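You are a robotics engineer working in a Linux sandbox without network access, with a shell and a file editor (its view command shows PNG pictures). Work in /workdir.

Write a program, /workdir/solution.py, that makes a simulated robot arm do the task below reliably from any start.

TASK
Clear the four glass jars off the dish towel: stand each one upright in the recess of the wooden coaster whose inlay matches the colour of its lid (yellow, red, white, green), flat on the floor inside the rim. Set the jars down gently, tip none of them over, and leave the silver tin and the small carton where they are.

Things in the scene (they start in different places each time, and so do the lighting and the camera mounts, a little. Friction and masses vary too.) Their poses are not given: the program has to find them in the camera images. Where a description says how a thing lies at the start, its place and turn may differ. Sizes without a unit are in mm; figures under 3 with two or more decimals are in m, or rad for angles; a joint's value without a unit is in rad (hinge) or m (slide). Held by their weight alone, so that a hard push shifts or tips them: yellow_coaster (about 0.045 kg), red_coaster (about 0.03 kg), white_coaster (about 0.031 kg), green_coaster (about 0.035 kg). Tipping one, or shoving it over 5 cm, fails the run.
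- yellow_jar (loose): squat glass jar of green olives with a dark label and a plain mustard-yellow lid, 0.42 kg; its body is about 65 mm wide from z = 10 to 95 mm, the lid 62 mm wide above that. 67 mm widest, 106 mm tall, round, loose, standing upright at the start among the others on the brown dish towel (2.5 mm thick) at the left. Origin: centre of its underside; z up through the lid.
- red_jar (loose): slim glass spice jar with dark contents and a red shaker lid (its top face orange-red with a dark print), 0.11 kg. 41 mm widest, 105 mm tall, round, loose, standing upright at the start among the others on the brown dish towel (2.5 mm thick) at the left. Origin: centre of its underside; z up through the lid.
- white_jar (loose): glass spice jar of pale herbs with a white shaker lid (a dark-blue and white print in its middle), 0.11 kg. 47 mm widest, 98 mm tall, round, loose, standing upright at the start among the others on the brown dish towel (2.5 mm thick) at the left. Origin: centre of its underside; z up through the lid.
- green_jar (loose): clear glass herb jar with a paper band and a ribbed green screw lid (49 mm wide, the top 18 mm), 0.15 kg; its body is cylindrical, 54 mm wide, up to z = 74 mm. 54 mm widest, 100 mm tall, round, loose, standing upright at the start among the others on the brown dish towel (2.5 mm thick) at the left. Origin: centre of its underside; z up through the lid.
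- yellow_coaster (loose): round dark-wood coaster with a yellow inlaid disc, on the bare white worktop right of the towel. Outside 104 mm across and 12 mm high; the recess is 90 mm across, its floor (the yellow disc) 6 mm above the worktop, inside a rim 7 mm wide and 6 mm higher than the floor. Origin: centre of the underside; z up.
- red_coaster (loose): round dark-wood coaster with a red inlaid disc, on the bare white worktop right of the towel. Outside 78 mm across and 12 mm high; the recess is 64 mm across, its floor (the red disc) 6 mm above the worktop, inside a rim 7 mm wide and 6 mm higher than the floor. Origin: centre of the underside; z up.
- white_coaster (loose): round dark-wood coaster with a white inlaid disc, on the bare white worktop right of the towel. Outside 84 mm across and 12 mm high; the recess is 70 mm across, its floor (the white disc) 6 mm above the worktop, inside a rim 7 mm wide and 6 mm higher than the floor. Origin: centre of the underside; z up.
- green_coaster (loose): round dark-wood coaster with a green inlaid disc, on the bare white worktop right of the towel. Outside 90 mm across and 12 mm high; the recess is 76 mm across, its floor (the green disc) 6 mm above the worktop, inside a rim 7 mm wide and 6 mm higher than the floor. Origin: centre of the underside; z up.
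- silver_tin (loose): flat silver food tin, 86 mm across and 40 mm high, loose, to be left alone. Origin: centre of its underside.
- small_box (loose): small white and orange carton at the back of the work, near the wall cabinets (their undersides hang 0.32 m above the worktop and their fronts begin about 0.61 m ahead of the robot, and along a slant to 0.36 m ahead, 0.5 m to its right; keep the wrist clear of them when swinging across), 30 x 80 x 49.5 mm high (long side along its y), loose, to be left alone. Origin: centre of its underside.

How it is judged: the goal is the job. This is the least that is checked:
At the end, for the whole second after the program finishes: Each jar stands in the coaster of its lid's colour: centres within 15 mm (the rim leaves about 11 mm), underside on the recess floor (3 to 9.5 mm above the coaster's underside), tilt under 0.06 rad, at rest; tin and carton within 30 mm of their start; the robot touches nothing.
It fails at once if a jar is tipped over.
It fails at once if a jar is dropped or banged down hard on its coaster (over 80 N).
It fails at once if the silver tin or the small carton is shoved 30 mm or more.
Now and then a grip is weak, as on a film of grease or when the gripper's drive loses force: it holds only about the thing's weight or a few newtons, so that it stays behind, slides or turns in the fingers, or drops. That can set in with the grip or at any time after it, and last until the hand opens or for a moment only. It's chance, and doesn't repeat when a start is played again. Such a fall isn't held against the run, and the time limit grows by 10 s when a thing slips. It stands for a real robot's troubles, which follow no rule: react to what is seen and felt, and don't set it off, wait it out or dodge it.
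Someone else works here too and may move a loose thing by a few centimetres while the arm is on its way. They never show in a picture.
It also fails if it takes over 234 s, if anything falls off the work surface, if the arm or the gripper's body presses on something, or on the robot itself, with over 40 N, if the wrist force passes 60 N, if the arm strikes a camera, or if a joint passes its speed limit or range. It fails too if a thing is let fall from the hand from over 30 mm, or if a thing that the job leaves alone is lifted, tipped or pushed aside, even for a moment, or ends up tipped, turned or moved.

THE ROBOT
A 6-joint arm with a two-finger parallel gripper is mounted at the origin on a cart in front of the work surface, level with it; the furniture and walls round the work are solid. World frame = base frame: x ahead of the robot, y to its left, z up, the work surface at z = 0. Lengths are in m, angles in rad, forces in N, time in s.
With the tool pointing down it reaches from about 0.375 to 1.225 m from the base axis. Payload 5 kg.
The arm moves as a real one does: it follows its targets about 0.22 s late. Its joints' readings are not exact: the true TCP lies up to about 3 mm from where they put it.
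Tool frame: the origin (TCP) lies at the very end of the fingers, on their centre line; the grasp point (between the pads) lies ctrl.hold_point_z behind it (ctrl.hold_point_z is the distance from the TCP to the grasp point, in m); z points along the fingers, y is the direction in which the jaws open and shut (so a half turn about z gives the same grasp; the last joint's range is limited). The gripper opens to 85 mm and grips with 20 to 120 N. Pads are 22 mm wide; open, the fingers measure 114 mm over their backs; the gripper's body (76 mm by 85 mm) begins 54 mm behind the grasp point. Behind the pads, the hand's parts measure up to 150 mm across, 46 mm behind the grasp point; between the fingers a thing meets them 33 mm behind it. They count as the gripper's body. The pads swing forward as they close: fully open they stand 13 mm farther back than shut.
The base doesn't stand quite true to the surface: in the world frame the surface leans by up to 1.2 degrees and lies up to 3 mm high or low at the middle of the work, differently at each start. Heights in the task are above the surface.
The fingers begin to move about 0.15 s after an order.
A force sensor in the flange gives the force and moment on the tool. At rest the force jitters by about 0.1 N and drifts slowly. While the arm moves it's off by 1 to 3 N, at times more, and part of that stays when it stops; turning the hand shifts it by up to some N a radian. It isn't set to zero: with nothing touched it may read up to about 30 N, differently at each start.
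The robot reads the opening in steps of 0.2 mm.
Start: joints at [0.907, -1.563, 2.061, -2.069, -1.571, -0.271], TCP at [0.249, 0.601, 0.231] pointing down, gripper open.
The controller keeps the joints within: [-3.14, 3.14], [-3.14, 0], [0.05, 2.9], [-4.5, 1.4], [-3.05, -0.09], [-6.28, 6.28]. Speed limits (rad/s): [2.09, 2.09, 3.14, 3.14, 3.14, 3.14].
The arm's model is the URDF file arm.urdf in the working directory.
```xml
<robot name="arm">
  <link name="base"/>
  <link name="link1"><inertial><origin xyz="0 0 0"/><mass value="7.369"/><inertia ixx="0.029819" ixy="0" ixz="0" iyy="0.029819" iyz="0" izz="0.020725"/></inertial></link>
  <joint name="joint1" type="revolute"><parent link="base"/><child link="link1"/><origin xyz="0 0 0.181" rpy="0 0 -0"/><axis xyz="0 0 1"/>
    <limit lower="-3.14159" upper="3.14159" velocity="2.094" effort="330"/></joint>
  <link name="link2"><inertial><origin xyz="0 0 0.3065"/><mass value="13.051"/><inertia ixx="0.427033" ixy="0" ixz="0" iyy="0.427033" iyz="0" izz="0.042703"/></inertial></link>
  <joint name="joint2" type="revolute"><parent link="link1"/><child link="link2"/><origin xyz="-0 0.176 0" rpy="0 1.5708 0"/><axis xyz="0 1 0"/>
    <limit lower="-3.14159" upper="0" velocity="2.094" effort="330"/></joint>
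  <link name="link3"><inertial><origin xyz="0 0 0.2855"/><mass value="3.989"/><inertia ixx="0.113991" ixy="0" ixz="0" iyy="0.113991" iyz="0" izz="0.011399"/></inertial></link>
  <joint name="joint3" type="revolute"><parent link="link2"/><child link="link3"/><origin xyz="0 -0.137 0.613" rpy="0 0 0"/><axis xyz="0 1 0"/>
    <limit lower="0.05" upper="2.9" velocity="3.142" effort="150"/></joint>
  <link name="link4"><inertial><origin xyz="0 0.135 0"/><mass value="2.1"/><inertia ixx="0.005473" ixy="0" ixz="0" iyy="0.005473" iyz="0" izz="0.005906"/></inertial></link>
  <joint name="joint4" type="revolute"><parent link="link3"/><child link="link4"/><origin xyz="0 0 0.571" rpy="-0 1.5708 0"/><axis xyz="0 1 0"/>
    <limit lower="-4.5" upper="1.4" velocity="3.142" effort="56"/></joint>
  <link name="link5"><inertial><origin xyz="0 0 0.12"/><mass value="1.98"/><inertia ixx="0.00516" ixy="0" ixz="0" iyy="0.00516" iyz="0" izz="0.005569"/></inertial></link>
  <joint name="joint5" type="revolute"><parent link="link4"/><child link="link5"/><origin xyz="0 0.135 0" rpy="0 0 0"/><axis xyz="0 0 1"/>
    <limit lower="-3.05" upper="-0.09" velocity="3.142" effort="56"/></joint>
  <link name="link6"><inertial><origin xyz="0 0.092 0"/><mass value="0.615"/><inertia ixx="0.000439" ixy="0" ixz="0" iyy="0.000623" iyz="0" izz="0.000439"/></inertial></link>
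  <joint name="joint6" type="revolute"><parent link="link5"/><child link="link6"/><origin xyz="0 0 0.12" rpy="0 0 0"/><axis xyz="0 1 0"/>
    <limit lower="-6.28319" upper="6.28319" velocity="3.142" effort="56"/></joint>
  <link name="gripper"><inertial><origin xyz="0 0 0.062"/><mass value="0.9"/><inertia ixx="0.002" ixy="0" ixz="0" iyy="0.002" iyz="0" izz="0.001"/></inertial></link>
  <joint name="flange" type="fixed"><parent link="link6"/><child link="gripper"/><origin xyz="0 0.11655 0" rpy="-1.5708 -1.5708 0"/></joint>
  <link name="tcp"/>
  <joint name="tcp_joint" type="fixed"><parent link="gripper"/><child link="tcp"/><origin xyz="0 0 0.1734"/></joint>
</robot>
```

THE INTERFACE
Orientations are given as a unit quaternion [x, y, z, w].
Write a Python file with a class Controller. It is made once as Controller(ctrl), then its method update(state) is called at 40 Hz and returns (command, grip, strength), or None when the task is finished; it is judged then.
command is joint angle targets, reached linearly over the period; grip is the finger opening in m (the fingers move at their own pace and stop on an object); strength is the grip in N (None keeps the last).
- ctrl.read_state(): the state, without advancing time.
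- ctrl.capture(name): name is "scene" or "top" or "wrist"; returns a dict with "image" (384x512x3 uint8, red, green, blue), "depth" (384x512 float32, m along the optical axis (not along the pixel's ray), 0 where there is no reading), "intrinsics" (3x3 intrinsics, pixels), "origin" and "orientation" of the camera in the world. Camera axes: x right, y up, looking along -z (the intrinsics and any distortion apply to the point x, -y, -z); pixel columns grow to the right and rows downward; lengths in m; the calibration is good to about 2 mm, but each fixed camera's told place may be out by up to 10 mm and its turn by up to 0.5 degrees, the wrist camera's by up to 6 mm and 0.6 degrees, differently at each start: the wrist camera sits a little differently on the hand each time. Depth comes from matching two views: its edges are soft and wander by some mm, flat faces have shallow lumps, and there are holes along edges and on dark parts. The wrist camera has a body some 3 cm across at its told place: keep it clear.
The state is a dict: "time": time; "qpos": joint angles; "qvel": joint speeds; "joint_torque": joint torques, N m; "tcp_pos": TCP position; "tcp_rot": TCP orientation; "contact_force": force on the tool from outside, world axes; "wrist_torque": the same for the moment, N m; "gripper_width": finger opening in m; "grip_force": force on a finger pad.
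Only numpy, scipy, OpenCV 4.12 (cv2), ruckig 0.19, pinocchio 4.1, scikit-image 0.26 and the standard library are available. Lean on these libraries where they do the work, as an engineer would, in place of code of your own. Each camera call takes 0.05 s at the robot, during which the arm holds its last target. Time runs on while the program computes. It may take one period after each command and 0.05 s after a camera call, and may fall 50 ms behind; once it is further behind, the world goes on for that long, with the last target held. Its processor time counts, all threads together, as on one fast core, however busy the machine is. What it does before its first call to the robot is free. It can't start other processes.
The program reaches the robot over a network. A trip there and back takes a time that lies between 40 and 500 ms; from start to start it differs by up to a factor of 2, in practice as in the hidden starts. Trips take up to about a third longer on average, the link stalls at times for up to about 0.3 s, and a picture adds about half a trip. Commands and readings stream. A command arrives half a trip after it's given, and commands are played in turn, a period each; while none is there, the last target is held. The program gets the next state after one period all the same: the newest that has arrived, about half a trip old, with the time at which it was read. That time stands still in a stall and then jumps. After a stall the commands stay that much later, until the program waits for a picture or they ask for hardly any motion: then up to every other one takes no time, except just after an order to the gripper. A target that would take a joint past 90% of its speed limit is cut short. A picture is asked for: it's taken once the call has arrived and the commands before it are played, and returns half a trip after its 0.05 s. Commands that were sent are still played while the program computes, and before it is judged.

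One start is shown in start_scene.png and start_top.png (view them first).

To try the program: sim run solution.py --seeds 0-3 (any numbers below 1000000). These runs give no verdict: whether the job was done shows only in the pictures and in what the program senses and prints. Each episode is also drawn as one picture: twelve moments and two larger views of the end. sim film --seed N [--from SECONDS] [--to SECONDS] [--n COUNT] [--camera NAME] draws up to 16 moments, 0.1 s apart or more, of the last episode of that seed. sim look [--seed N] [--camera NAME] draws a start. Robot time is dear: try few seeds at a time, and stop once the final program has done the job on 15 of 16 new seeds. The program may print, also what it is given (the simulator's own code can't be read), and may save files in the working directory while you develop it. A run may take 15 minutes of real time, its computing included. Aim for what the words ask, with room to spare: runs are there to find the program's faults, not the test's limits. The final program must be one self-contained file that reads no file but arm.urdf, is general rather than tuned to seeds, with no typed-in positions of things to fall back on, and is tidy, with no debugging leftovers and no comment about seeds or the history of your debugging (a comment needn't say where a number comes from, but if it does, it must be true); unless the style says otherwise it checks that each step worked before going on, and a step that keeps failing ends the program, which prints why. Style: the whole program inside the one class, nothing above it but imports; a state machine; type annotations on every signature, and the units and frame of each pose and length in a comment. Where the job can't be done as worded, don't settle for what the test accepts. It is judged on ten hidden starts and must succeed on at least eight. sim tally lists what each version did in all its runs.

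View /workdir/start_scene.png

View /workdir/start_top.png

```bash
cd /workdir; ls -la; sim --help; sim run --help; sim look --help; sim film --help; nproc; python -V
```

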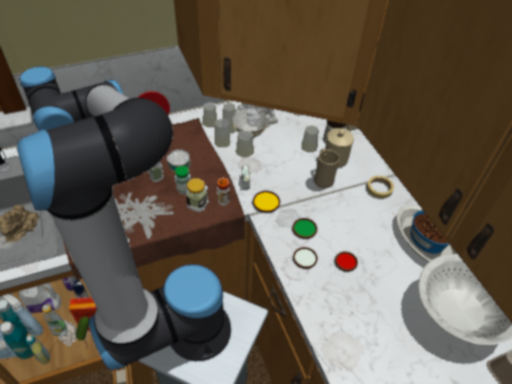

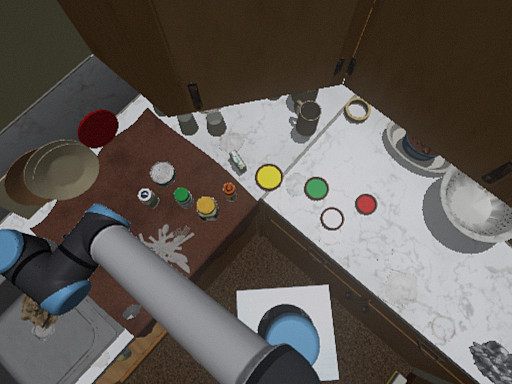

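```text
total 576
drwxr-xr-x  3 agent agent   4096 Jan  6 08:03 .
drwxr-xr-x 23 root  root    4096 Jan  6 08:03 ..
-rw-r--r--  1 agent agent   2861 Jan  1  1970 arm.urdf
drwxr-xr-x  2 agent agent   4096 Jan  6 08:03 pics
-rw-r--r--  1 agent agent 232827 Jan  1  1970 start_scene.png
-rw-r--r--  1 agent agent 338541 Jan  1  1970 start_top.png
usage: sim [-h] {run,look,film,tally} ...

positional arguments:
  {run,look,film,tally}

options:
  -h, --help            show this help message and exit
usage: sim run [-h] [--seeds SEEDS] [--film] program

positional arguments:
  program

options:
  -h, --help     show this help message and exit
  --seeds SEEDS
  --film
usage: sim look [-h] [--seed SEED] [--camera CAMERA]

options:
  -h, --help       show this help message and exit
  --seed SEED
  --camera CAMERA
usage: sim film [-h] [--seed SEED] [--from START] [--to STOP] [--n N]
                [--camera CAMERA]

options:
  -h, --help       show this help message and exit
  --seed SEED
  --from START
  --to STOP
  --n N
  --camera CAMERA
4
Python 3.13.15
```

```bash
cd /workdir; for s in 1 2 3 4 5 6; do sim look --seed $s --camera top; done; sim look --seed 1 --camera wrist; ls pics; sim tally
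```

```text
picture: /workdir/pics/look_1.png
picture: /workdir/pics/look_2.png
picture: /workdir/pics/look_3.png
picture: /workdir/pics/look_4.png
picture: /workdir/pics/look_5.png
picture: /workdir/pics/look_6.png
picture: /workdir/pics/look_7.png
look_1.png
look_2.png
look_3.png
look_4.png
look_5.png
look_6.png
look_7.png
no runs yet
```

```bash
cd /workdir; python -c "
import cv2,numpy as np
ims=[cv2.imread(f'pics/look_{i}.png') for i in range(1,8)]
print([i.shape for i in ims])
c=[cv2.resize(i[60:280,90:420],None,fx=2,fy=2,interpolation=cv2.INTER_CUBIC) for i in ims[:6]]
cv2.imwrite('m.png',np.vstack([np.hstack(c[0:2]),np.hstack(c[2:4]),np.hstack(c[4:6])]))
"
```

View /workdir/m.png

View /workdir/pics/look_7.png

```text
[(384, 512, 3), (384, 512, 3), (384, 512, 3), (384, 512, 3), (384, 512, 3), (384, 512, 3), (384, 512, 3)]
```

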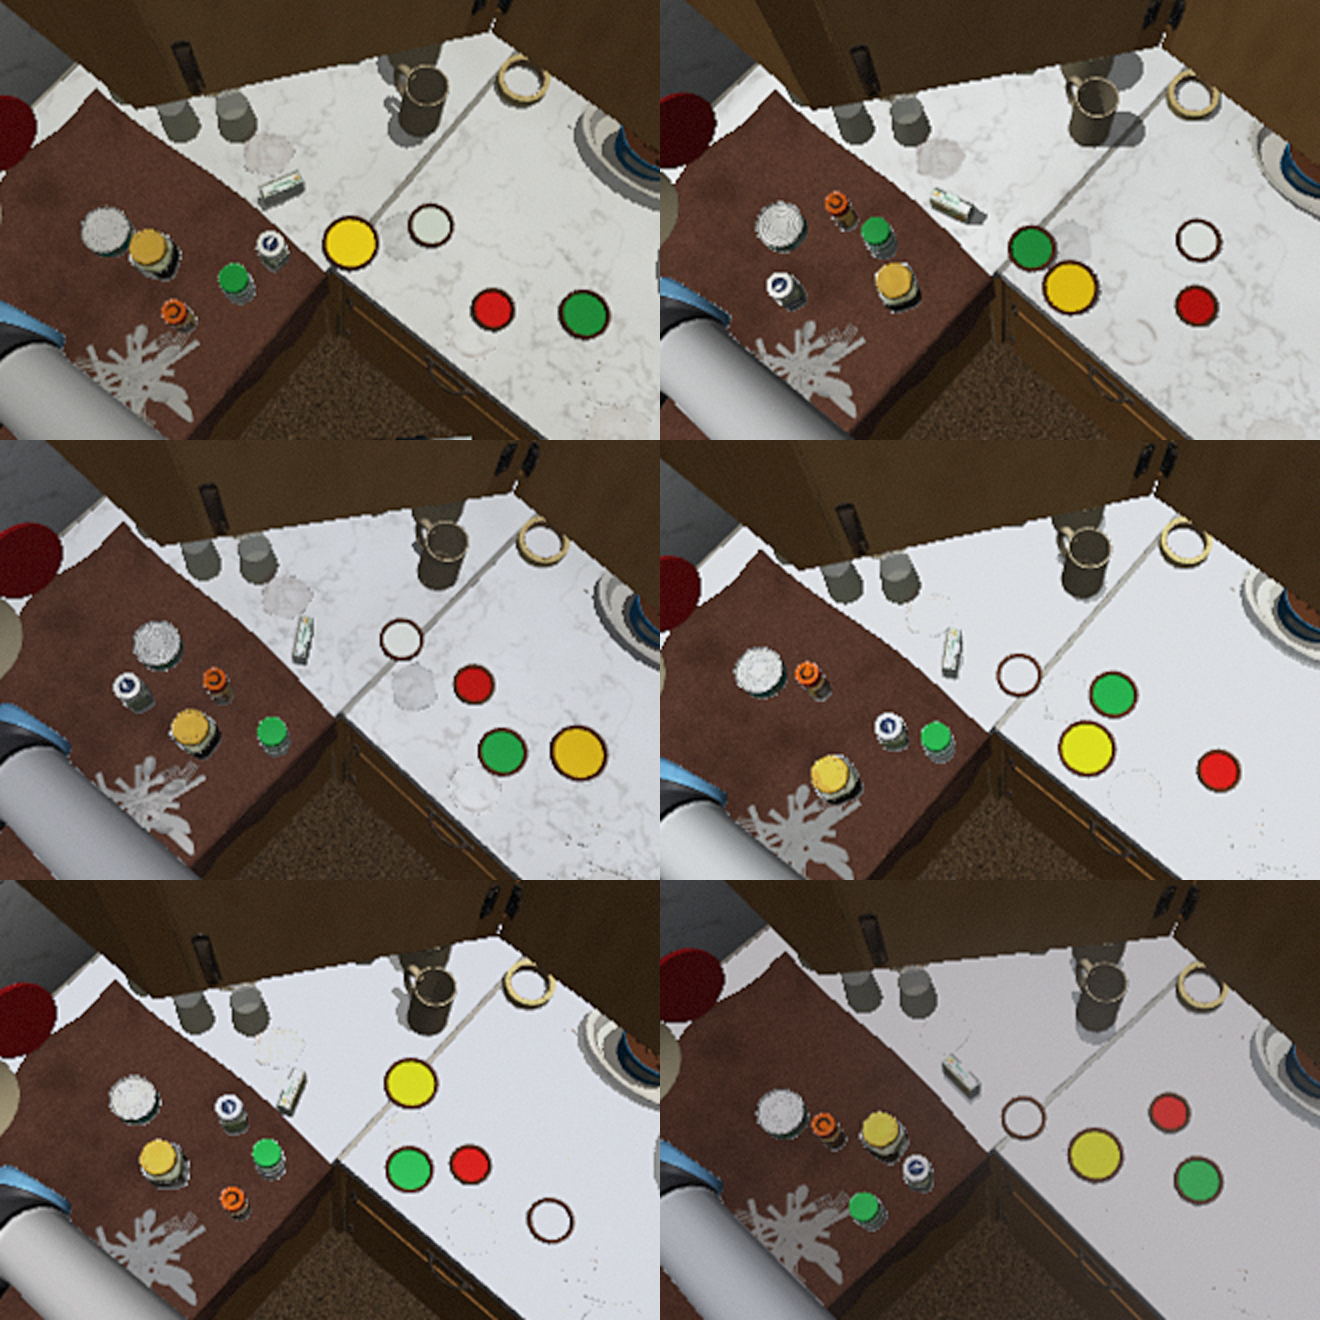

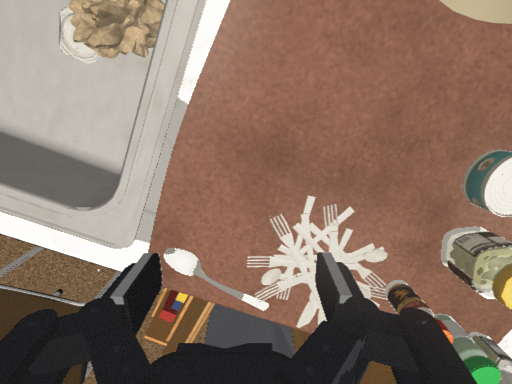

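```bash
cd /workdir; mkdir -p data; cat > probe.py <<'E'
import numpy as np, pickle, time
class Controller:
    def __init__(s, ctrl):
        s.c=ctrl; print('hold',ctrl.hold_point_z, [a for a in dir(ctrl) if not a.startswith('_')])
    def update(s, st):
        print(st)
        d={'state':st}
        for n in ['scene','top','wrist']:
            d[n]=s.c.capture(n); print(n,{k:v for k,v in d[n].items() if k not in('image','depth')}, s.c.read_state()['time'])
        pickle.dump(d,open(f'data/p_{int(time.time()*1000)}.pkl','wb'))
        return None
E
sim run probe.py --seeds 1-2; ls data
```

```text
seed 1: ran (3.19 s)
  peaks (forces smoothed over 0.04 s; joint_speed as a share of its limit): {'wrist_N': 0.04, 'joint_speed': 0.0}
  printed:
    hold 0.0187 ['MotionError', 'capture', 'hold_point_z', 'read_state']
    {'time': 0.0, 'qpos': array([ 0.90700214, -1.56329445,  2.06120207, -2.06880788, -1.57079734,
           -0.2709941 ]), 'qvel': array([-0.00076341,  0.00059196, -0.00341007,  0.00033638,  0.0030466 ,
            0.0028755 ]), 'joint_torque': array([-8.97263599e-01, -4.12100933e+01, -4.16837963e+01, -4.16391832e+00,
           -1.62401248e-02,  1.73624895e-02]), 'tcp_pos': array([0.24881697, 0.60051462, 0.23134233]), 'tcp_rot': array([ 8.31497668e-01,  5.55528240e-01,  4.95237308e-05, -1.57675802e-05]), 'contact_force': array([  2.00889918, -13.76927253,  -6.12112248]), 'wrist_torque': array([-0.13643045,  0.06267252, -0.16719588]), 'grip_force': 0.0, 'gripper_width': 0.085374}
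    scene {'intrinsics': array([[469.33373325,   0.        , 245.74302253],
           [  0.        , 469.33373325, 199.12247024],
           [  0.        ,   0.        ,   1.        ]]), 'origin': array([-0.4883717 , -0.3774659 ,  1.32070814]), 'orientation': array([ 0.29019025, -0.18351853, -0.51544608,  0.78512795])} 0.4083
    top {'intrinsics': array([[370.27429901,   0.        , 257.20097474],
           [  0.        , 370.27429901, 193.11808255],
           [  0.        ,   0.        ,   1.        ]]), 'origin': array([0.15784036, 0.07630003, 1.30375641]), 'orientation': array([-0.07971717,  0.08172269,  0.73507903, -0.66830038])} 1.0417
    wrist {'intrinsics': array([[269.61072748,   0.        , 258.33560817],
           [  0.        , 269.61072748, 194.50605115],
           [  0.        ,   0.        ,   1.        ]]), 'origin': array([0.2877623 , 0.67419307, 0.37503012]), 'orientation': array([-0.15980858,  0.0318416 , -0.19232635,  0.96770755])} 1.7
seed 2: ran (3.6 s)
  peaks (forces smoothed over 0.04 s; joint_speed as a share of its limit): {'wrist_N': 0.03, 'joint_speed': 0.0}
  printed:
    hold 0.0187 ['MotionError', 'capture', 'hold_point_z', 'read_state']
    {'time': 0.0, 'qpos': array([ 0.90701776, -1.56329403,  2.06120957, -2.06879747, -1.57081007,
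           -0.27098492]), 'qvel': array([-0.0010674 , -0.00147895,  0.00217722,  0.00120047,  0.00226862,
           -0.00268405]), 'joint_torque': array([ 1.88447346e-01, -4.30307874e+01, -4.11567557e+01, -4.11828652e+00,
           -2.19336060e-02, -1.34441571e-02]), 'tcp_pos': array([0.24880605, 0.60051054, 0.23133616]), 'tcp_rot': array([ 8.31495879e-01,  5.55530918e-01,  4.28065350e-05, -6.85772033e-06]), 'contact_force': array([ -0.56872399,  -5.03228459, -20.41721033]), 'wrist_torque': array([ 0.18955132,  0.27144301, -0.07044584]), 'grip_force': 0.0, 'gripper_width': 0.085374}
    scene {'intrinsics': array([[469.33373325,   0.        , 245.74302253],
           [  0.        , 469.33373325, 199.12247024],
           [  0.        ,   0.        ,   1.        ]]), 'origin': array([-0.53855564, -0.41363715,  1.29941797]), 'orientation': array([ 0.2978613 , -0.18655973, -0.5136516 ,  0.78271077])} 0.525
    top {'intrinsics': array([[370.27429901,   0.        , 257.20097474],
           [  0.        , 370.27429901, 193.11808255],
           [  0.        ,   0.        ,   1.        ]]), 'origin': array([0.12139153, 0.04697101, 1.32993561]), 'orientation': array([-0.10034764,  0.08848552,  0.72153631, -0.67932762])} 1.3
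    wrist {'intrinsics': array([[269.61072748,   0.        , 258.33560817],
           [  0.        , 269.61072748, 194.50605115],
           [  0.        ,   0.        ,   1.        ]]), 'origin': array([0.28777198, 0.674195  , 0.37502746]), 'orientation': array([-0.15980859,  0.03184157, -0.19232641,  0.96770754])} 2.0667
2 run
p_1799222680739.pkl
p_1799222681000.pkl
```

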